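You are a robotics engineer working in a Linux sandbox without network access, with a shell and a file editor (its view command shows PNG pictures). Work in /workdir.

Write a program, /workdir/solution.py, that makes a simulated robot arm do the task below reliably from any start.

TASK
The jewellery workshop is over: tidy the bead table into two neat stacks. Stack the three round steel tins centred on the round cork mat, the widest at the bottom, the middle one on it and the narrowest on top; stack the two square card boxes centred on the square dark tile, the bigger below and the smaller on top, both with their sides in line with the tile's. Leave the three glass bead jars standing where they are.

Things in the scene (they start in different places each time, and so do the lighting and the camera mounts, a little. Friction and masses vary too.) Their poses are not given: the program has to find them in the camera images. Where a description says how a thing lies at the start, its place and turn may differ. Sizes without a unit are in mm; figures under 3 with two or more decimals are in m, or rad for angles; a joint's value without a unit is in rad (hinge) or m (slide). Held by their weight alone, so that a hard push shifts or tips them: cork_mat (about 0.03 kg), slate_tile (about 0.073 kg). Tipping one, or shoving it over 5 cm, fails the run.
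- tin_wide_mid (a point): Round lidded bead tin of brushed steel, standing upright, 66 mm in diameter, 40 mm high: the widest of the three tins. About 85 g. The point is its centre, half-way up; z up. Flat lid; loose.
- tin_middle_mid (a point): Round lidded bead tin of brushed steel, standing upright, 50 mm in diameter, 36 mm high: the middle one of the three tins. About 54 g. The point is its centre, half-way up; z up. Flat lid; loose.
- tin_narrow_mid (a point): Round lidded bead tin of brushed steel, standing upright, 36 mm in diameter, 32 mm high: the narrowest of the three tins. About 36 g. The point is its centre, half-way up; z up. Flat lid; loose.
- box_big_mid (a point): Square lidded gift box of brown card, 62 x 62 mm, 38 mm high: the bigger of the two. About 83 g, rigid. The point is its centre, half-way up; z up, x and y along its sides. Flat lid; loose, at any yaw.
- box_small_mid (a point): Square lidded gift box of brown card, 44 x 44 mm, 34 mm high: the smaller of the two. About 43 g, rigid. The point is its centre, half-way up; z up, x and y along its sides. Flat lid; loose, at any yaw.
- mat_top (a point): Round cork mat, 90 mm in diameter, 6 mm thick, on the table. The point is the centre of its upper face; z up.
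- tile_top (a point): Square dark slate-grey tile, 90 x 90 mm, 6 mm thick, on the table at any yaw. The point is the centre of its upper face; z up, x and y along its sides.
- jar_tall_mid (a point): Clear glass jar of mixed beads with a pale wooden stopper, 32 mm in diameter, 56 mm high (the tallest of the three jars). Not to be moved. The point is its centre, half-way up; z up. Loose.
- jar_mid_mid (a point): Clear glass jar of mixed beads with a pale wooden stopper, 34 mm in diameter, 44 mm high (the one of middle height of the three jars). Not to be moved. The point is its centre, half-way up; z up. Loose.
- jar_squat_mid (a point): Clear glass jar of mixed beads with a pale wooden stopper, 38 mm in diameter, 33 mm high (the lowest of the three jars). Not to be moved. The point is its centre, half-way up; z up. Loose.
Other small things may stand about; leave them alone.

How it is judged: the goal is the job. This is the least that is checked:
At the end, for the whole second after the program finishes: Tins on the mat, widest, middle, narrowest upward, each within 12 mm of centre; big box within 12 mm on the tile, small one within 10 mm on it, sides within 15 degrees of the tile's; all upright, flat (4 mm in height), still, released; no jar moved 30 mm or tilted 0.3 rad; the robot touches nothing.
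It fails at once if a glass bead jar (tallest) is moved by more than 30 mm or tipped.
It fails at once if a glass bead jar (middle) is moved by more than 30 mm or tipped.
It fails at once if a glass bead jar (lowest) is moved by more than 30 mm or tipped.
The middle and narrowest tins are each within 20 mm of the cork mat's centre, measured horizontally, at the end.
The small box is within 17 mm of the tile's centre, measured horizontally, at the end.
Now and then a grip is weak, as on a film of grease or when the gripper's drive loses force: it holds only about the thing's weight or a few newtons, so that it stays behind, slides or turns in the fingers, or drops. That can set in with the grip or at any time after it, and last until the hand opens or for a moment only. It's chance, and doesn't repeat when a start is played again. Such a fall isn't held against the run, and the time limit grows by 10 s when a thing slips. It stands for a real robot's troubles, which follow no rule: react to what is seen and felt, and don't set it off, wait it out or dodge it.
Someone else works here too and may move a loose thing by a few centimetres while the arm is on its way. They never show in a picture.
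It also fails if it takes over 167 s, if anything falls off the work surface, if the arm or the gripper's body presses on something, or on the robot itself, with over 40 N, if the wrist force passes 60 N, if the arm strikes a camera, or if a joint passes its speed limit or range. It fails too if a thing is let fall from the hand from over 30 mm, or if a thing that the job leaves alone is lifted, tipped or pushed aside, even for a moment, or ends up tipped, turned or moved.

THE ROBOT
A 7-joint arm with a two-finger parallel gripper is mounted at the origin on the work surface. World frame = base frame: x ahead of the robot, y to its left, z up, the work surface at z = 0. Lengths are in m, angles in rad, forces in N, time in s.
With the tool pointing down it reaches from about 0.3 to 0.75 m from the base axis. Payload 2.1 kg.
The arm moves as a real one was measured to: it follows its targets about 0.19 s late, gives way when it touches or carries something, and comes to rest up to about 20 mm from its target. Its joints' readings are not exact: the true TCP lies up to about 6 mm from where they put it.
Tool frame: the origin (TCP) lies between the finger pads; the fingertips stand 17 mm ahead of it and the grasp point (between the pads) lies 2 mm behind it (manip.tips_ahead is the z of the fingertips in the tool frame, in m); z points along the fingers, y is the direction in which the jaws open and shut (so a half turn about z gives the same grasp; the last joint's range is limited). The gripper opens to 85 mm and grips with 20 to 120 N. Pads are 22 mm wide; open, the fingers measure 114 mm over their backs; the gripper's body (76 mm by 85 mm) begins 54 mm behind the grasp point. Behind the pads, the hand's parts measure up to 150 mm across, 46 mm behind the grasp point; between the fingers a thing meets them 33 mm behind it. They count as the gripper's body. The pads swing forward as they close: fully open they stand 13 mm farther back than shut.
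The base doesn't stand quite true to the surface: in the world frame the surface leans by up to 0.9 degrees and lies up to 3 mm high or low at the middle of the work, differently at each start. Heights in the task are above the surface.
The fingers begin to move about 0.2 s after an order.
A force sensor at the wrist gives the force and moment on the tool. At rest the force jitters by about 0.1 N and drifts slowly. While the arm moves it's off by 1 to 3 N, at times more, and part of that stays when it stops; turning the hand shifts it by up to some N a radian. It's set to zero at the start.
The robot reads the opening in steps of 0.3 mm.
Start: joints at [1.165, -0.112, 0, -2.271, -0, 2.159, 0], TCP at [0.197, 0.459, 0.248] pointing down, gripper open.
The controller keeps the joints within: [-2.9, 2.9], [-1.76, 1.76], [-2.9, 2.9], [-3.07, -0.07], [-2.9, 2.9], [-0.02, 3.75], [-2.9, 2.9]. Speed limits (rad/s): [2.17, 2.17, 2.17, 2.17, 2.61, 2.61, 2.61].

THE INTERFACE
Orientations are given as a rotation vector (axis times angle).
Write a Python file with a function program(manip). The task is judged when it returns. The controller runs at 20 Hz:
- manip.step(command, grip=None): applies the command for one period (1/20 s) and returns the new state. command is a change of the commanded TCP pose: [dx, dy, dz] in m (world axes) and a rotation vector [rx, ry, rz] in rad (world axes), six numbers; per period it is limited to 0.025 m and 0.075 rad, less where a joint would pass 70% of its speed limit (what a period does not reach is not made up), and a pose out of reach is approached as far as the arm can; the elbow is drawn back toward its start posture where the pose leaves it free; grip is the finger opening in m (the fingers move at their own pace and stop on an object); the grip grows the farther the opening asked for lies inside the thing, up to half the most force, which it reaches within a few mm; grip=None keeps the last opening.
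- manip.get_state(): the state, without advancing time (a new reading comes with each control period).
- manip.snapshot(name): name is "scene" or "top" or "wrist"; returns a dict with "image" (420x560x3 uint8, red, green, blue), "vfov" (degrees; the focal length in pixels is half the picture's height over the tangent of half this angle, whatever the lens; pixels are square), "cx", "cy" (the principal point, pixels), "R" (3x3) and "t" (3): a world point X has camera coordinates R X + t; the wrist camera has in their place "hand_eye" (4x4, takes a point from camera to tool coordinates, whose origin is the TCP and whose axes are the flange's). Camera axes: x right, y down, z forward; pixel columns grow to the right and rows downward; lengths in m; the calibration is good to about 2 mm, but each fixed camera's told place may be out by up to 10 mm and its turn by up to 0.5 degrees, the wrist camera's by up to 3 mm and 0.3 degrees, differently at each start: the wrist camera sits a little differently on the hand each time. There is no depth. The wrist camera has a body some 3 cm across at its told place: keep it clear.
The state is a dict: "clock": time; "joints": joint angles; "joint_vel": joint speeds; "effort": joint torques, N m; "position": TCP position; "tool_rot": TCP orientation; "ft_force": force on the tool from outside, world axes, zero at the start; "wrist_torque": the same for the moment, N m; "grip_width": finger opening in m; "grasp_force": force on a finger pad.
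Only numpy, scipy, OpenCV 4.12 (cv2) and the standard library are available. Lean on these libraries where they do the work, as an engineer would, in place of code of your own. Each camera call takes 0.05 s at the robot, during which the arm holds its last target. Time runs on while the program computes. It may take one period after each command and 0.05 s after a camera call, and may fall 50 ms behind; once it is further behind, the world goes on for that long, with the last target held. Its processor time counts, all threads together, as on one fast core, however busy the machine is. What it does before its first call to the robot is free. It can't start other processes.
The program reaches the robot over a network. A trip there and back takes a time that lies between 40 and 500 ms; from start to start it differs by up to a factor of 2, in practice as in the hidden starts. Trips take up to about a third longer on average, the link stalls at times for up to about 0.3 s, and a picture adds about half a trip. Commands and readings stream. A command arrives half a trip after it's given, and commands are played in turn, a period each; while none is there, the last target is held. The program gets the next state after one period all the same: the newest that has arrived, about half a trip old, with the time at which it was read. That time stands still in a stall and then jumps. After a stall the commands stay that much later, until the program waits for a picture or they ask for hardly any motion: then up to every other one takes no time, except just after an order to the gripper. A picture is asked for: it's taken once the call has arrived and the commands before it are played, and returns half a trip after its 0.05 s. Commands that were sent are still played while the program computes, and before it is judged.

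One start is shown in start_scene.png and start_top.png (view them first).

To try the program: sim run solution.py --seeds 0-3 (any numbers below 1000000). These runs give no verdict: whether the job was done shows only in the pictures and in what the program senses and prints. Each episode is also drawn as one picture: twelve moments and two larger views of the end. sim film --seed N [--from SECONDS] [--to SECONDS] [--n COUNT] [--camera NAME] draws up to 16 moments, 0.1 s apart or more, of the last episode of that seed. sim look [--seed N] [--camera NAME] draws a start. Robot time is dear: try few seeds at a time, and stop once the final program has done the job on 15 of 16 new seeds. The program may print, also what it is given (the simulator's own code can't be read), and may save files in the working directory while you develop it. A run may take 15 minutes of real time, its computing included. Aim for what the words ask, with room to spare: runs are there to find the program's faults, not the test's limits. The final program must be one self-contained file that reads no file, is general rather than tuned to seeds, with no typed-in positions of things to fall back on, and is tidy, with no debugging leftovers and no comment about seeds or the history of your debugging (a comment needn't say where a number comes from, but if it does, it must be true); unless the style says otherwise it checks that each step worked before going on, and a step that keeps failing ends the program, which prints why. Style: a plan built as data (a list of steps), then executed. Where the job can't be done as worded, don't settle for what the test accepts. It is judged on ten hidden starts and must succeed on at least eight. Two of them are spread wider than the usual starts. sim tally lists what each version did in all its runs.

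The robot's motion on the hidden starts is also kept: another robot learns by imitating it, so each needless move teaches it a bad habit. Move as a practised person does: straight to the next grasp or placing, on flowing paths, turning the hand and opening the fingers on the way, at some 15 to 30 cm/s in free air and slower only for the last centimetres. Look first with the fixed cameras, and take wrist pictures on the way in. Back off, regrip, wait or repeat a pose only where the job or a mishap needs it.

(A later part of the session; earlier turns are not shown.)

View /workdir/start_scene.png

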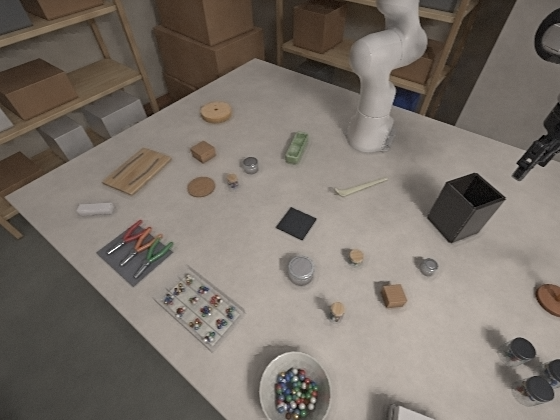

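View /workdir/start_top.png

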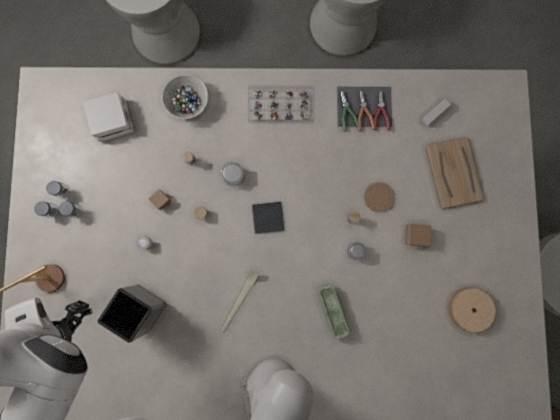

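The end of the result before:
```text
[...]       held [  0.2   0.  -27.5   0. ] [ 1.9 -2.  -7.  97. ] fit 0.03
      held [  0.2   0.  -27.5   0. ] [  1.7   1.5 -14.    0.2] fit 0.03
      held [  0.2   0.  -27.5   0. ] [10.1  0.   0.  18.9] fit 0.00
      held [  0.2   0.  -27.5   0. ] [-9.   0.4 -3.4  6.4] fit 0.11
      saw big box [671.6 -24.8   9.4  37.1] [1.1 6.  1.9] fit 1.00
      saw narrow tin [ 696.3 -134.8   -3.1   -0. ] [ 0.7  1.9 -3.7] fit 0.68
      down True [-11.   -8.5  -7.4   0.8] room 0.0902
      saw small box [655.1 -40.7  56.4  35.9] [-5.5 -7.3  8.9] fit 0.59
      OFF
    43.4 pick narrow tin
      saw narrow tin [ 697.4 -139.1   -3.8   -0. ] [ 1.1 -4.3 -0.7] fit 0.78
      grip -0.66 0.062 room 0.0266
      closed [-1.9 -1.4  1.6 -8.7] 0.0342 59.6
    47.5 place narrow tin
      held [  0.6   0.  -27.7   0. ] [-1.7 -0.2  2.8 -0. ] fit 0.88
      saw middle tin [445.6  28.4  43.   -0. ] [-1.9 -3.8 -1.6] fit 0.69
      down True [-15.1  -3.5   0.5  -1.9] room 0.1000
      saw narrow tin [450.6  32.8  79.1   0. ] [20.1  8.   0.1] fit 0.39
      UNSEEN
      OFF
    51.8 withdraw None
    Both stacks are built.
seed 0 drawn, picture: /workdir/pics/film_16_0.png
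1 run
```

```bash
cd /workdir; cat > show.py <<'E'
import pickle,sys,cv2,numpy as np
rec=pickle.load(open('data/run%s.pkl'%sys.argv[1],'rb'))
ims=[r[1]['image'][...,::-1] for r in rec if r[0]=='shot'][3:]
while len(ims)%4: ims.append(ims[0]*0)
cv2.imwrite('v0.png',np.vstack([np.hstack([m[:,30:500] for m in ims[i:i+4]]) for i in range(0,len(ims),4)]))
E
cat > tr.py <<'E'
import pickle,sys,numpy as np
np.set_printoptions(precision=1,suppress=True,linewidth=220,floatmode='fixed')
rec=pickle.load(open('data/run%s.pkl'%sys.argv[1],'rb'));a,b=map(float,sys.argv[2:4]);t=0;c=rec[0][1]['position'].copy()
for r in rec:
    if r[0]!='shot': t=r[1]['clock']
    if r[0]=='step': c+=r[2][:3]
    if not a<t<b: continue
    if r[0]=='step': s=r[1];print('%.2f'%t,'goal',r[4][:3]*1e3,'pos',s['position']*1e3,'lead',(c-r[4][:3])*1e3,'F',s['ft_force'],'%.0f %.1f %.0f'%(r[3]*1e3,s['grip_width']*1e3,s['grasp_force']),(r[6]*1e3).round().astype(int),'%.0f'%((r[5]-s['joints'])[2]*1e3))
    else: print(r[0],r[1].get('position',np.zeros(1))*1e3)
E
python3 show.py 0; python3 tr.py 0 14.2 20;python3 tr.py 0 49.5 52
```

View /workdir/v0.png

```text
state [ 528.5 -160.2  116.2]
14.45 goal [ 527.9 -168.9  113.1] pos [ 528.5 -156.6  115.3] lead [-5.5 -4.4 -3.7] F [ 0.5  0.1 -0.5] 85 84.9 0 [ -4 -15   4  -8   3 -12  -7] -20
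14.50 goal [ 527.7 -168.5  112.8] pos [ 528.4 -154.1  114.6] lead [-14.9 -11.3 -12.1] F [0.8 0.4 0.3] 85 84.9 0 [ -5 -15   4  -8   3 -12  -6] -21
14.53 goal [ 527.2 -167.5  111.9] pos [ 528.3 -153.0  114.2] lead [-21.6  -8.4 -19.1] F [0.8 0.2 0.1] 85 84.9 0 [ -5 -14   3  -7   2 -12  -6] -21
14.59 goal [ 526.5 -165.9  110.3] pos [ 528.1 -152.1  113.8] lead [-23.4   2.0 -25.9] F [ 0.6 -0.2 -0.3] 85 84.9 0 [ -6 -14   2  -7   2 -12  -6] -20
14.65 goal [ 525.5 -163.6  107.5] pos [ 527.9 -152.3  113.6] lead [-23.7  13.1 -34.8] F [0.8 0.3 0.2] 85 84.9 0 [ -6 -13   2  -6   2 -11  -5] -18
14.70 goal [ 524.3 -161.1  103.0] pos [ 526.9 -154.3  113.2] lead [-23.9  15.7 -46.5] F [1.7 1.5 0.5] 85 84.9 0 [ -7 -13   1  -6   2 -11  -5] -12
14.75 goal [ 523.4 -159.0   96.8] pos [ 524.1 -159.1  111.6] lead [-22.2  13.4 -57.4] F [ 1.5 -0.3  1.6] 85 84.9 0 [ -7 -13   1  -6   2 -11  -5] -3
14.80 goal [ 522.9 -157.8   89.1] pos [ 519.5 -164.7  108.2] lead [-18.7  13.2 -62.6] F [ 0.8 -1.9  2.3] 85 84.9 0 [ -7 -13   1  -6   2 -10  -4] 7
14.84 goal [ 522.6 -157.1   80.5] pos [ 515.0 -167.9  103.8] lead [-14.6  14.4 -60.0] F [-0.3 -2.8  0.5] 85 84.9 0 [ -7 -12   1  -6   2 -10  -4] 12
14.89 goal [ 522.4 -156.8   71.8] pos [ 509.9 -168.2   96.9] lead [ -8.0  16.3 -51.1] F [-0.6 -4.3  0.7] 85 84.9 0 [ -7 -12   1  -6   2 -10  -4] 14
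14.95 goal [ 522.3 -156.6   63.5] pos [ 505.0 -164.1   86.2] lead [ 11.7  14.0 -31.6] F [-0.8 -2.4  1.0] 85 84.9 0 [ -6 -12   1  -5   2  -9  -4] 11
15.00 goal [ 522.3 -156.6   56.1] pos [ 501.9 -158.7   75.1] lead [ 18.1  13.2 -21.2] F [-0.8 -1.4  0.5] 85 84.9 0 [ -6 -11   1  -5   2  -8  -3] 7
15.05 goal [ 522.3 -156.5   49.7] pos [ 500.1 -153.4   62.6] lead [ 19.8  10.9 -15.6] F [-1.1 -0.9  1.4] 85 84.9 0 [ -6 -11   1  -4   2  -7  -3] 2
15.09 goal [ 522.3 -156.5   44.1] pos [ 499.7 -149.6   51.8] lead [ 18.5   4.3 -12.8] F [-1.3  1.0 -0.3] 85 84.9 0 [ -6 -10   1  -3   2  -7  -3] -2
15.16 goal [ 522.3 -156.5   39.1] pos [ 500.8 -144.9   36.0] lead [ 16.2  -3.8 -11.0] F [-1.9  0.9 -2.5] 85 84.9 0 [-6 -9  1 -2  2 -6 -3] -8
15.20 goal [ 522.3 -156.5   34.7] pos [ 503.6 -143.1   28.9] lead [ 13.1 -14.7  -8.4] F [-1.3 -0.2 -3.4] 85 84.9 0 [-6 -9  1 -1  2 -6 -3] -11
15.23 goal [ 522.3 -156.5   30.6] pos [ 507.6 -142.3   25.4] lead [ 11.0 -21.1  -7.7] F [-0.2  0.4 -3.3] 85 84.9 0 [-6 -9  1  0  2 -6 -3] -13
15.29 goal [ 522.3 -156.5   26.7] pos [ 516.0 -142.2   23.5] lead [  9.9 -24.7  -7.0] F [-0.2  0.4 -1.8] 85 84.9 0 [-6 -9  1  1  2 -7 -3] -15
15.35 goal [ 522.3 -156.5   23.2] pos [ 523.7 -143.6   24.7] lead [  8.8 -27.5  -4.0] F [ 1.7 -0.5 -1.1] 85 84.9 0 [-7 -9  0  2  2 -8 -3] -15
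15.39 goal [ 522.3 -156.5   20.3] pos [ 527.8 -145.5   26.2] lead [  7.2 -28.6   0.2] F [ 2.0 -0.8  0.7] 85 84.9 0 [ -7 -10   0   3   2  -9  -3] -14
15.45 goal [ 522.3 -156.5   18.2] pos [ 531.1 -149.7   27.9] lead [  6.1 -28.8   4.8] F [2.1 1.1 1.2] 85 84.9 0 [ -8 -10  -1   3   2 -10  -3] -10
15.51 goal [ 522.3 -156.5   17.1] pos [ 531.6 -156.1   28.4] lead [ -7.1 -22.9   1.2] F [ 1.2 -0.3  1.0] 85 84.9 0 [ -8 -10  -1   3   2 -11  -4] -4
15.56 goal [ 522.3 -156.5   16.6] pos [ 530.6 -162.5   27.8] lead [-18.8 -10.1  -0.5] F [ 0.9 -1.6  0.7] 85 84.9 0 [ -8 -11  -1   2   2 -12  -4] 2
15.60 goal [ 522.3 -156.5   16.4] pos [ 529.2 -167.7   26.6] lead [-13.2   3.5   6.8] F [1.5 0.1 2.3] 85 84.9 2 [ -8 -11  -1   2   2 -13  -4] 6
15.65 goal [ 522.3 -156.5   16.4] pos [ 527.3 -173.0   24.8] lead [-10.1  13.4   9.3] F [ 1.2 -2.5 -0.3] 54 84.9 0 [ -8 -12  -1   1   1 -14  -4] 10
15.70 goal [ 522.3 -156.5   16.4] pos [ 525.3 -177.0   23.2] lead [-9.5 19.0  6.7] F [ 0.5 -1.6  0.2] 54 84.9 0 [ -7 -12   0   0   1 -15  -4] 12
15.75 goal [ 522.3 -156.5   16.4] pos [ 523.6 -179.3   21.9] lead [-10.3  22.4   3.4] F [ 1.6 -2.5  0.4] 54 84.9 0 [ -7 -12   1   0   1 -16  -5] 14
15.80 goal [ 522.3 -156.5   16.4] pos [ 520.7 -179.0   20.0] lead [-12.0  25.1  -1.3] F [ 1.4 -1.9  0.5] 54 84.9 0 [ -6 -12   2  -1   1 -16  -4] 14
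15.85 goal [ 522.3 -156.5   16.4] pos [ 517.1 -175.4   17.7] lead [-3.4  3.8  3.8] F [-0.2 -2.6 -0.8] 54 84.9 0 [ -6 -12   2  -1   1 -16  -4] 11
15.90 goal [ 522.3 -156.5   16.4] pos [ 515.8 -169.2   16.0] lead [-1.7 -0.6  4.8] F [ 0.0 -2.1 -0.8] 54 84.9 0 [ -6 -12   2  -1   1 -16  -4] 3
15.94 goal [ 522.3 -156.5   16.4] pos [ 516.3 -162.4   15.1] lead [-1.4 -1.4  5.0] F [ 0.2 -1.4 -0.5] 54 84.9 0 [ -6 -12   2  -1   1 -16  -4] -4
16.00 goal [ 522.3 -156.5   16.4] pos [ 517.7 -152.2   14.2] lead [-1.4 -1.6  5.1] F [ 0.4 -0.5  1.1] 54 81.7 0 [ -6 -12   2  -1   1 -16  -4] -12
16.05 goal [ 522.3 -156.5   16.4] pos [ 518.4 -144.2   13.4] lead [-1.3 -1.6  5.1] F [0.8 0.1 0.1] 54 74.9 0 [ -6 -12   2  -1   1 -16  -4] -16
16.11 goal [ 522.3 -156.5   16.4] pos [ 519.9 -139.6   14.3] lead [-1.3 -1.6  5.1] F [-0.5  3.1  1.7] 54 66.9 1 [ -6 -12   2  -1   1 -16  -4] -17
16.14 goal [ 522.3 -156.5   16.4] pos [ 521.0 -139.7   16.0] lead [-1.3 -1.6  5.1] F [2.4 0.8 0.6] 54 62.3 7 [ -6 -12   2  -1   1 -16  -4] -17
16.20 goal [ 522.3 -156.5   16.4] pos [ 521.6 -142.8   17.5] lead [-1.3 -1.6  5.1] F [ 0.8 -0.4 -0.5] 54 60.1 62 [ -6 -12   2  -1   1 -16  -4] -12
16.25 goal [ 522.3 -156.5   16.4] pos [ 520.9 -146.4   17.8] lead [-1.3 -1.6  5.1] F [ 0.7 -1.2 -0.6] 85 60.1 62 [ -6 -12   2  -1   1 -16  -4] -8
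16.31 goal [ 522.3 -156.5   16.4] pos [ 519.8 -150.4   17.8] lead [-1.3 -1.6  5.1] F [ 0.6 -1.8 -0.6] 85 60.1 62 [ -6 -12   2  -1   1 -16  -4] -4
16.36 goal [ 522.3 -156.5   16.4] pos [ 519.0 -153.1   17.8] lead [-1.3 -1.6  5.1] F [ 0.5 -1.8 -0.9] 85 60.1 62 [ -6 -12   2  -1   1 -16  -4] -3
16.38 goal [ 522.3 -156.5   16.4] pos [ 518.7 -154.0   17.8] lead [-1.3 -1.6  5.1] F [-0.2 -1.6 -0.8] 85 60.1 62 [ -6 -12   2  -1   1 -16  -4] -2
16.40 goal [ 522.3 -156.5   16.4] pos [ 518.5 -154.5   17.8] lead [-1.3 -1.6  5.1] F [-0.2 -1.6 -0.4] 85 60.1 62 [ -6 -12   2  -1   1 -16  -4] -2
16.49 goal [ 522.3 -156.5   16.4] pos [ 518.2 -155.7   17.8] lead [-1.3 -1.6  5.1] F [ 0.6 -0.9 -0.6] 85 60.1 62 [ -6 -12   2  -1   1 -16  -4] -1
16.55 goal [ 522.3 -156.5   16.4] pos [ 518.2 -155.7   17.8] lead [-1.3 -1.6  5.1] F [ 0.6 -0.2 -0.7] 85 60.1 62 [ -6 -12   2  -1   1 -16  -4] -1
16.60 goal [ 522.3 -156.5   16.4] pos [ 518.2 -155.7   17.8] lead [-1.3 -1.6  5.1] F [ 0.3 -0.6 -0.2] 85 63.3 0 [ -6 -12   2  -1   1 -16  -4] -1
16.65 goal [ 522.3 -156.5   16.4] pos [ 518.2 -155.7   17.8] lead [-1.3 -1.6  5.1] F [ 0.7 -0.7  0.2] 85 70.4 0 [ -6 -12   2  -1   1 -16  -4] -1
16.68 goal [ 522.3 -156.5   16.4] pos [ 518.2 -155.7   17.8] lead [-1.3 -1.6  5.1] F [ 0.4 -0.5 -0.1] 85 74.9 0 [ -6 -12   2  -1   1 -16  -4] -1
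16.74 goal [ 522.3 -156.5   16.4] pos [ 518.2 -155.7   17.8] lead [-1.3 -1.6  5.1] F [ 0.4 -0.7 -0.1] 85 82.7 0 [ -6 -12   2  -1   1 -16  -4] -0
16.79 goal [ 522.3 -156.5   16.6] pos [ 518.2 -155.8   17.8] lead [ 9.1 -3.6  9.5] F [ 0.7 -0.5 -0.0] 85 84.9 0 [ -6 -12   2   0   1 -16  -4] -0
16.83 goal [ 522.3 -156.5   17.2] pos [ 518.2 -155.7   17.8] lead [12.0 -4.2 21.5] F [ 0.4 -0.7 -0.2] 85 84.9 0 [ -5 -11   2   0   1 -15  -4] -0
16.90 goal [ 522.3 -156.5   18.5] pos [ 518.2 -155.7   17.8] lead [ 8.8 -3.3 29.4] F [ 0.6 -0.6 -0.1] 85 84.9 0 [ -5 -11   2   0   1 -15  -4] -0
16.95 goal [ 522.3 -156.5   21.0] pos [ 518.2 -155.7   17.8] lead [ 1.3 -1.4 33.1] F [ 0.7 -0.6  0.1] 85 84.9 0 [ -5 -11   1   1   1 -14  -3] -0
17.01 goal [ 522.3 -156.5   24.8] pos [ 518.2 -155.7   17.8] lead [-4.4 -0.1 37.5] F [ 0.7 -0.8  0.1] 85 84.9 0 [ -5 -10   1   1   1 -14  -3] -0
17.05 goal [ 522.3 -156.5   30.0] pos [ 518.2 -155.7   17.8] lead [-6.5  0.1 43.5] F [ 0.5 -0.7  0.0] 85 84.9 0 [ -5 -10   1   1   1 -14  -3] -0
17.10 goal [ 522.3 -156.5   36.7] pos [ 519.0 -156.0   18.2] lead [-7.3 -0.0 49.1] F [-0.1 -0.2 -0.3] 85 84.9 0 [ -5 -10   1   2   1 -14  -3] -0
17.15 goal [ 522.3 -156.5   44.8] pos [ 521.5 -156.7   19.8] lead [-8.1 -0.1 53.4] F [-0.6  0.1 -0.5] 85 84.9 0 [ -5 -10   1   2   1 -14  -3] -0
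17.20 goal [ 522.3 -156.5   53.9] pos [ 525.2 -157.8   23.0] lead [-9.3 -0.0 54.2] F [ 1.1 -1.3 -1.4] 85 84.9 0 [ -5 -10   1   2   1 -14  -3] -1
17.26 goal [ 522.3 -156.5   63.3] pos [ 528.4 -158.8   28.3] lead [-11.1   0.4  49.8] F [ 1.4 -1.3 -0.4] 85 84.9 0 [ -5 -10   1   2   1 -14  -3] -1
17.29 goal [ 522.3 -156.5   72.4] pos [ 528.9 -158.9   32.0] lead [-12.9   0.9  40.6] F [ 0.4 -0.6 -0.9] 85 84.9 0 [ -5 -10   1   1   1 -14  -3] -1
17.35 goal [ 522.3 -156.5   80.6] pos [ 528.8 -158.7   39.9] lead [-13.1   1.1  30.7] F [ 0.3 -0.9 -1.9] 85 84.9 0 [ -5 -10   1   1   1 -14  -2] -1
17.39 goal [ 522.3 -156.5   87.3] pos [ 528.6 -158.6   47.0] lead [-13.1   1.3  21.7] F [ 0.4 -0.5 -1.7] 85 84.9 0 [ -5 -11   1   1   1 -15  -2] -1
17.45 goal [ 522.3 -156.5   92.7] pos [ 528.6 -158.5   59.0] lead [-14.0   1.7  14.1] F [ 0.2 -0.7 -2.1] 85 84.9 0 [ -5 -11   1   0   1 -15  -2] -1
17.50 goal [ 522.3 -156.5   96.6] pos [ 528.4 -158.3   70.7] lead [-15.8   2.2   7.0] F [ 0.7  0.1 -0.5] 85 84.9 0 [ -5 -11   1   0   1 -15  -2] -1
17.55 goal [ 522.3 -156.5   99.1] pos [ 527.9 -158.1   82.8] lead [-17.0   2.5   1.9] F [ 0.8  0.4 -0.9] 85 84.9 0 [ -5 -12   1  -1   1 -15  -2] -0
17.61 goal [ 522.3 -156.5  100.5] pos [ 526.6 -157.5   95.5] lead [-17.4   2.5  -0.7] F [1.3 0.4 1.1] 85 84.9 0 [ -5 -13   1  -2   1 -15  -1] -0
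17.65 goal [ 522.3 -156.5  101.1] pos [ 525.2 -157.1  102.6] lead [-16.9   2.2  -0.4] F [0.9 0.3 1.4] 85 84.9 0 [ -5 -13   1  -2   1 -15  -1] -0
17.70 goal [ 522.3 -156.5  101.3] pos [ 523.5 -156.5  108.2] lead [-10.3   0.2  -0.5] F [-0.4 -0.7  2.1] 85 84.9 0 [ -4 -13   1  -3   0 -15  -1] 0
17.73 goal [ 522.3 -156.5  101.4] pos [ 522.4 -156.1  110.2] lead [-11.4   0.4 -12.1] F [ 0.1 -0.4  1.8] 85 84.9 0 [ -4 -12   1  -3   0 -14  -1] 0
shot [0.0]
state [ 509.6 -152.4   97.3]
18.16 goal [ 522.5 -156.7  101.2] pos [ 509.6 -152.4   95.0] lead [ 8.1 -8.2 -1.4] F [ 0.2 -0.9 -0.4] 85 84.9 0 [ -4 -12   1  -2   0 -13   0] 0
18.20 goal [ 522.9 -157.0  101.0] pos [ 509.5 -152.4   93.1] lead [ 13.5 -13.5   1.6] F [ 0.1 -1.4 -0.7] 85 84.9 0 [ -4 -11   1  -1   0 -13   0] 0
18.26 goal [ 523.8 -157.7  100.4] pos [ 509.2 -152.3   91.0] lead [ 16.3 -20.9  -1.2] F [ 0.3 -0.9 -0.3] 85 84.9 0 [ -4 -11   1   1  -1 -13   0] 0
18.31 goal [ 525.5 -159.0   99.1] pos [ 509.1 -152.3   89.7] lead [ 19.4 -27.6  -6.0] F [ 0.6 -0.8  0.0] 85 84.9 0 [ -4 -11   1   2  -1 -13   1] -0
18.36 goal [ 528.0 -160.9   97.0] pos [ 509.0 -152.3   89.0] lead [ 23.2 -32.1 -12.7] F [ 0.5 -0.8  0.2] 85 84.9 0 [ -4 -11   1   3  -1 -13   1] -0
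18.41 goal [ 530.9 -163.2   93.3] pos [ 510.2 -152.7   89.3] lead [ 22.7 -32.1 -23.0] F [-1.7  0.2 -1.1] 85 84.9 0 [ -4 -11   0   4  -1 -13   1] -1
18.47 goal [ 533.5 -165.2   87.6] pos [ 515.2 -154.9   92.1] lead [ 14.6 -25.4 -34.5] F [-0.3  0.3 -1.5] 85 84.9 0 [ -4 -12   0   4  -1 -13   1] 0
18.51 goal [ 535.1 -166.4   80.2] pos [ 519.6 -157.5   95.0] lead [  5.0 -14.0 -38.0] F [-0.4  0.5 -0.3] 85 84.9 0 [ -4 -12   0   5  -1 -13   1] 2
18.56 goal [ 535.8 -167.0   72.0] pos [ 525.3 -161.7   98.2] lead [  4.6  -5.6 -33.8] F [-1.1  0.4  2.6] 85 84.9 0 [ -4 -12   0   5  -1 -13   2] 6
18.61 goal [ 536.1 -167.2   63.8] pos [ 530.8 -167.0   99.9] lead [  9.0  -0.4 -27.8] F [0.0 1.3 1.5] 85 84.9 0 [ -4 -12   0   5  -1 -14   2] 9
18.66 goal [ 536.2 -167.3   56.2] pos [ 535.8 -172.9   98.9] lead [ 13.1   4.9 -21.1] F [ 1.2 -0.6  2.0] 85 84.9 0 [ -3 -12   0   5  -1 -14   2] 11
18.70 goal [ 536.2 -167.3   49.5] pos [ 539.1 -177.6   95.1] lead [ 11.8  11.9 -17.6] F [ 2.3 -1.9  3.2] 85 84.9 0 [ -3 -11   1   5  -1 -14   2] 13
18.76 goal [ 536.2 -167.3   43.7] pos [ 541.1 -182.0   84.4] lead [  6.8  16.6 -17.9] F [ 2.5 -3.0  4.0] 85 84.9 0 [ -3 -11   1   5  -2 -14   2] 13
18.81 goal [ 536.3 -167.3   38.6] pos [ 540.1 -182.5   71.7] lead [ -0.9  21.0 -20.2] F [1.4 0.2 1.1] 85 84.9 0 [ -2 -12   1   4  -2 -15   2] 14
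18.85 goal [ 536.3 -167.3   34.1] pos [ 539.0 -180.8   60.5] lead [  2.0  21.2 -17.1] F [-0.9 -0.3 -1.4] 85 84.9 0 [ -2 -12   2   4  -2 -16   2] 12
18.91 goal [ 536.3 -167.3   29.9] pos [ 538.4 -176.4   46.7] lead [  7.9  19.7 -13.7] F [ 0.6 -1.7 -1.5] 85 84.9 0 [ -2 -12   2   3  -2 -16   2] 6
18.96 goal [ 536.3 -167.3   25.9] pos [ 538.5 -171.0   37.4] lead [ 11.7  16.6 -11.2] F [ 0.4 -0.5 -1.4] 85 84.9 0 [ -1 -13   2   3  -2 -16   2] 1
19.00 goal [ 536.3 -167.3   22.3] pos [ 538.6 -165.7   31.4] lead [12.2  8.7 -8.4] F [ 0.2 -2.1 -1.4] 85 84.9 0 [ -1 -13   2   3  -2 -17   2] -3
19.05 goal [ 536.3 -167.3   19.1] pos [ 538.3 -159.1   25.9] lead [ 9.7 -5.6 -3.5] F [ 0.4 -0.9 -0.2] 85 84.9 0 [ -1 -13   2   3  -2 -17   2] -6
19.11 goal [ 536.3 -167.3   16.9] pos [ 537.3 -152.3   20.9] lead [  6.9 -18.3   2.7] F [-0.3 -0.6 -0.6] 85 84.9 0 [ -1 -13   2   2  -2 -16   2] -9
19.16 goal [ 536.3 -167.3   15.5] pos [ 537.5 -148.1   18.0] lead [  5.8 -24.4   7.9] F [-1.2 -0.7  0.9] 85 84.9 1 [ -2 -13   1   2  -2 -16   1] -11
19.21 goal [ 536.3 -167.3   14.8] pos [ 538.8 -146.0   16.2] lead [  4.4 -27.1   9.2] F [0.1 0.5 0.3] 85 84.9 0 [ -3 -13   1   3  -2 -15   1] -11
19.26 goal [ 536.3 -167.3   14.6] pos [ 540.2 -145.7   15.1] lead [  3.0 -28.8   8.1] F [-0.1  0.6 -0.3] 85 84.9 0 [ -4 -13   0   3  -2 -14   1] -11
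19.31 goal [ 536.3 -167.3   14.5] pos [ 541.1 -147.9   14.5] lead [  2.1 -30.0   7.7] F [ 0.1  1.2 -0.4] 85 84.9 0 [ -5 -13  -1   3  -2 -14   1] -8
19.35 goal [ 536.3 -167.3   14.5] pos [ 541.3 -152.1   14.6] lead [ -2.0 -29.0   8.5] F [ 1.0  1.0 -1.8] 54 84.9 0 [ -6 -12  -2   3  -2 -14   1] -3
19.42 goal [ 536.3 -167.3   14.5] pos [ 540.6 -162.9   15.7] lead [ -6.2 -26.8   7.6] F [ 0.7  0.2 -0.9] 54 84.9 0 [ -7 -12  -2   3  -1 -15   0] 8
19.46 goal [ 536.3 -167.3   14.5] pos [ 539.9 -170.7   16.7] lead [ -8.9 -14.8   8.0] F [-0.3 -0.3 -0.2] 54 84.9 0 [ -7 -13  -2   3  -1 -15   0] 13
19.51 goal [ 536.3 -167.3   14.5] pos [ 538.8 -179.7   17.8] lead [-10.5  -1.1   4.8] F [ 1.0 -2.0  0.9] 54 84.9 0 [ -7 -13  -2   3  -1 -16   0] 18
19.57 goal [ 536.3 -167.3   14.5] pos [ 537.2 -188.3   18.6] lead [-2.3 -4.8  6.4] F [ 0.7 -2.4  0.1] 54 84.9 0 [ -7 -13  -2   3  -1 -16   0] 22
19.61 goal [ 536.3 -167.3   14.5] pos [ 536.0 -192.6   18.8] lead [-0.6 -5.6  6.7] F [ 0.8 -1.4 -0.5] 54 84.9 0 [ -7 -13  -2   3  -1 -16   0] 23
19.66 goal [ 536.3 -167.3   14.5] pos [ 534.7 -195.8   18.8] lead [-0.3 -5.7  6.8] F [-0.0 -1.3  0.1] 54 84.9 0 [ -7 -13  -2   3  -1 -16   0] 23
19.72 goal [ 536.3 -167.3   14.5] pos [ 533.4 -196.6   18.5] lead [-0.2 -5.7  6.8] F [-0.1 -2.9  0.3] 54 81.7 0 [ -7 -13  -2   3  -1 -16   0] 23
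19.76 goal [ 536.3 -167.3   14.5] pos [ 532.5 -194.3   17.8] lead [-0.2 -5.7  6.8] F [-0.1 -3.4  0.8] 54 76.2 0 [ -7 -13  -2   3  -1 -16   0] 20
19.81 goal [ 536.3 -167.3   14.5] pos [ 532.5 -189.2   16.8] lead [-0.2 -5.7  6.8] F [-0.1 -1.3 -0.6] 54 69.4 0 [ -7 -13  -2   3  -1 -16   0] 14
19.86 goal [ 536.3 -167.3   14.5] pos [ 534.2 -184.4   17.2] lead [-0.2 -5.7  6.8] F [ 0.4 -1.3 -0.4] 54 64.6 66 [ -7 -13  -2   3  -1 -16   0] 10
19.92 goal [ 536.3 -167.3   14.8] pos [ 536.2 -179.8   17.9] lead [-1.6 14.0  9.9] F [ 0.8 -0.9  0.3] 54 64.6 66 [ -7 -13  -1   3  -1 -15   0] 8
19.94 goal [ 536.3 -167.3   15.4] pos [ 536.7 -178.1   17.9] lead [-3.8 17.3 13.3] F [ 0.2 -0.4 -1.2] 54 64.6 66 [ -6 -12  -1   2  -1 -15   0] 7
49.55 goal [448.0  31.9 168.3] pos [456.4  28.7 170.9] lead [-0.7  6.9  4.5] F [-0.5 -0.3  0.3] 24 34.2 60 [ -2 -12  -3   2   2 -11   3] -23
49.59 goal [447.3  32.3 168.3] pos [452.2  31.4 171.1] lead [0.9 2.2 4.7] F [-0.6  1.4  0.8] 24 34.2 60 [ -2 -12  -3   2   2 -10   4] -26
49.65 goal [447.1  32.5 168.3] pos [448.0  34.2 171.1] lead [ 0.5 -2.5  4.5] F [-0.7  0.5  0.0] 24 34.2 60 [ -2 -12  -3   1   2 -10   4] -28
49.68 goal [447.0  32.6 168.3] pos [446.5  35.3 171.1] lead [-2.8 -5.3 -3.0] F [-0.5 -0.4  0.3] 24 34.2 60 [ -2 -12  -3   1   2  -9   4] -29
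shot [0.0]
state [445.2  33.3 169.8]
50.05 goal [447.0  32.4 168.1] pos [444.3  31.4 168.6] lead [ 6.6 -6.4 -1.5] F [ 1.0 -0.6 -0.5] 24 34.2 60 [ -2 -11  -3   1   2  -9   4] -16
50.10 goal [446.9  32.1 167.6] pos [443.4  30.0 167.6] lead [ 7.0 -6.2 -3.4] F [ 1.1 -0.6 -0.4] 24 34.2 60 [ -2 -11  -3   2   2  -9   3] -14
50.15 goal [446.9  31.5 166.4] pos [442.7  29.2 166.7] lead [ -2.1 -10.1 -16.1] F [ 0.3 -0.7 -0.3] 24 34.2 60 [ -2 -11  -3   2   2  -9   3] -13
50.21 goal [446.8  30.6 164.1] pos [442.3  28.8 166.2] lead [ -8.9 -14.4 -28.1] F [ 0.3 -0.6 -0.3] 24 34.2 60 [ -2 -10  -3   3   2  -9   3] -14
50.24 goal [446.7  29.6 160.5] pos [442.2  28.8 166.0] lead [-11.6 -15.0 -37.7] F [-0.0 -0.6 -0.5] 24 34.2 60 [ -2 -10  -3   3   2  -9   2] -16
50.30 goal [446.7  28.8 155.4] pos [443.0  28.9 165.9] lead [-13.0 -12.1 -45.0] F [ 0.7 -0.9 -0.4] 24 34.2 60 [ -1 -10  -3   3   2  -9   2] -17
50.35 goal [446.6  28.3 149.2] pos [444.1  28.9 165.6] lead [-13.4  -7.8 -48.4] F [ 0.7 -0.6  0.8] 24 34.2 60 [-1 -9 -3  4  2 -9  2] -18
50.41 goal [446.6  28.1 142.3] pos [444.0  28.8 163.5] lead [-12.6  -3.7 -46.2] F [ 1.4 -0.3  1.8] 24 34.2 60 [-1 -9 -3  4  2 -9  2] -18
50.45 goal [446.6  28.0 135.6] pos [442.7  28.1 159.8] lead [-10.3  -1.6 -39.0] F [1.2 0.5 1.6] 24 34.2 60 [-1 -9 -3  4  2 -8  2] -17
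50.49 goal [446.6  27.9 129.5] pos [440.8  26.8 153.9] lead [ -7.5  -0.7 -29.8] F [-0.0 -0.8  0.8] 24 34.2 60 [-1 -9 -3  4  1 -8  1] -14
50.55 goal [446.6  27.9 124.4] pos [437.7  24.9 142.5] lead [ -5.4   0.7 -22.2] F [-0.2 -1.5  0.1] 24 34.2 60 [-1 -8 -3  4  1 -8  1] -11
50.60 goal [446.6  27.9 120.3] pos [435.0  24.0 131.0] lead [ -2.7   3.5 -16.7] F [ 0.0 -0.3  1.0] 24 34.2 60 [-1 -8 -2  5  1 -7  1] -10
50.64 goal [446.6  27.9 116.9] pos [433.0  23.9 121.2] lead [11.0  6.3 -5.6] F [-1.4 -0.4 -1.6] 24 34.2 60 [-1 -7 -2  6  1 -6  1] -10
50.71 goal [446.6  27.9 114.2] pos [431.1  24.1 107.6] lead [18.6  7.4  1.3] F [-0.4  0.3 -1.8] 24 34.2 60 [-1 -6 -2  7  1 -5  1] -11
50.73 goal [446.6  27.9 112.1] pos [431.4  24.3 104.4] lead [21.2  7.5  6.0] F [-16.6  -4.2  62.7] 24 34.2 69 [-1 -7 -2  8  1 -5  1] -12
50.73 goal [446.6  27.9 104.4] pos [431.4  24.3 104.4] lead [8.0 0.8 7.3] F [-16.6  -4.2  62.7] 24 34.2 69 [-1 -7 -2  8  1 -5  1] -12
50.73 goal [446.6  27.9 104.4] pos [431.4  24.3 104.4] lead [ 5.2 -0.4  5.8] F [-16.6  -4.2  62.7] 62 34.2 69 [-1 -7 -2  8  1 -5  1] -13
50.90 goal [446.6  27.9 104.4] pos [439.8  27.4 105.8] lead [ 4.6 -0.7  5.5] F [-1.9 -0.6 -1.5] 62 34.2 64 [-1 -7 -2  8  1 -5  1] -15
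50.95 goal [446.6  27.9 104.4] pos [444.2  29.1 107.5] lead [ 4.5 -0.8  5.4] F [-0.4 -0.3 -1.5] 62 34.2 64 [-1 -7 -2  8  1 -5  1] -16
51.00 goal [446.6  27.9 104.4] pos [448.8  30.6 110.0] lead [ 4.5 -0.8  5.4] F [ 1.3  0.0 -0.7] 62 34.2 64 [-1 -7 -2  8  1 -5  1] -17
51.06 goal [446.6  27.9 104.4] pos [453.2  31.7 112.7] lead [ 4.5 -0.8  5.4] F [ 0.5 -0.4 -0.6] 62 34.2 64 [-1 -7 -2  8  1 -5  1] -18
51.10 goal [446.6  27.9 104.4] pos [455.6  32.0 114.4] lead [ 4.5 -0.8  5.4] F [ 1.1 -0.3  0.1] 62 34.2 64 [-1 -7 -2  8  1 -5  1] -18
51.16 goal [446.6  27.9 104.4] pos [456.5  31.8 115.0] lead [ 4.5 -0.8  5.4] F [ 0.2 -0.5 -0.2] 62 34.2 64 [-1 -7 -2  8  1 -5  1] -18
51.20 goal [446.6  27.9 104.4] pos [455.9  31.5 114.3] lead [ 4.5 -0.8  5.4] F [ 1.2 -0.8  0.3] 62 34.2 64 [-1 -7 -2  8  1 -5  1] -17
51.25 goal [446.6  27.9 104.4] pos [454.9  31.0 113.1] lead [ 4.5 -0.8  5.4] F [ 0.8 -0.6  0.0] 62 34.2 64 [-1 -7 -2  8  1 -5  1] -16
51.30 goal [446.6  27.9 104.4] pos [453.8  30.4 111.8] lead [ 4.5 -0.8  5.4] F [ 0.6 -0.9  1.0] 62 40.1 0 [-1 -7 -2  8  1 -5  1] -15
51.35 goal [446.6  27.9 104.4] pos [453.1  30.0 110.9] lead [ 4.5 -0.8  5.4] F [ 0.4 -0.7 -0.0] 62 47.5 0 [-1 -7 -2  8  1 -5  1] -15
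51.41 goal [446.6  27.9 104.4] pos [452.7  29.7 110.2] lead [ 4.5 -0.8  5.4] F [ 0.3 -0.6 -0.0] 62 55.9 0 [-1 -7 -2  8  1 -5  1] -14
51.45 goal [446.6  27.9 104.4] pos [452.6  29.6 110.0] lead [ 4.5 -0.8  5.4] F [ 0.5 -0.5  0.1] 62 61.4 0 [-1 -7 -2  8  1 -5  1] -14
shot [0.0]
state [452.6  29.2 109.9]
51.87 goal [446.6  27.9 104.6] pos [452.6  29.2 109.9] lead [-8.2 -3.4  1.0] F [ 0.6 -0.7  0.1] 62 62.0 0 [-1 -6 -2  8  2 -5  1] -14
51.92 goal [446.6  27.9 105.2] pos [452.6  29.1 109.9] lead [-7.0 -3.6  8.3] F [ 0.4 -0.6  0.1] 62 62.0 0 [-1 -6 -2  7  2 -5  1] -14
51.98 goal [446.6  27.9 106.5] pos [452.6  29.1 109.9] lead [-3.4 -3.3 18.2] F [ 0.5 -0.7  0.2] 62 62.0 0 [-1 -6 -2  7  2 -6  2] -14
```

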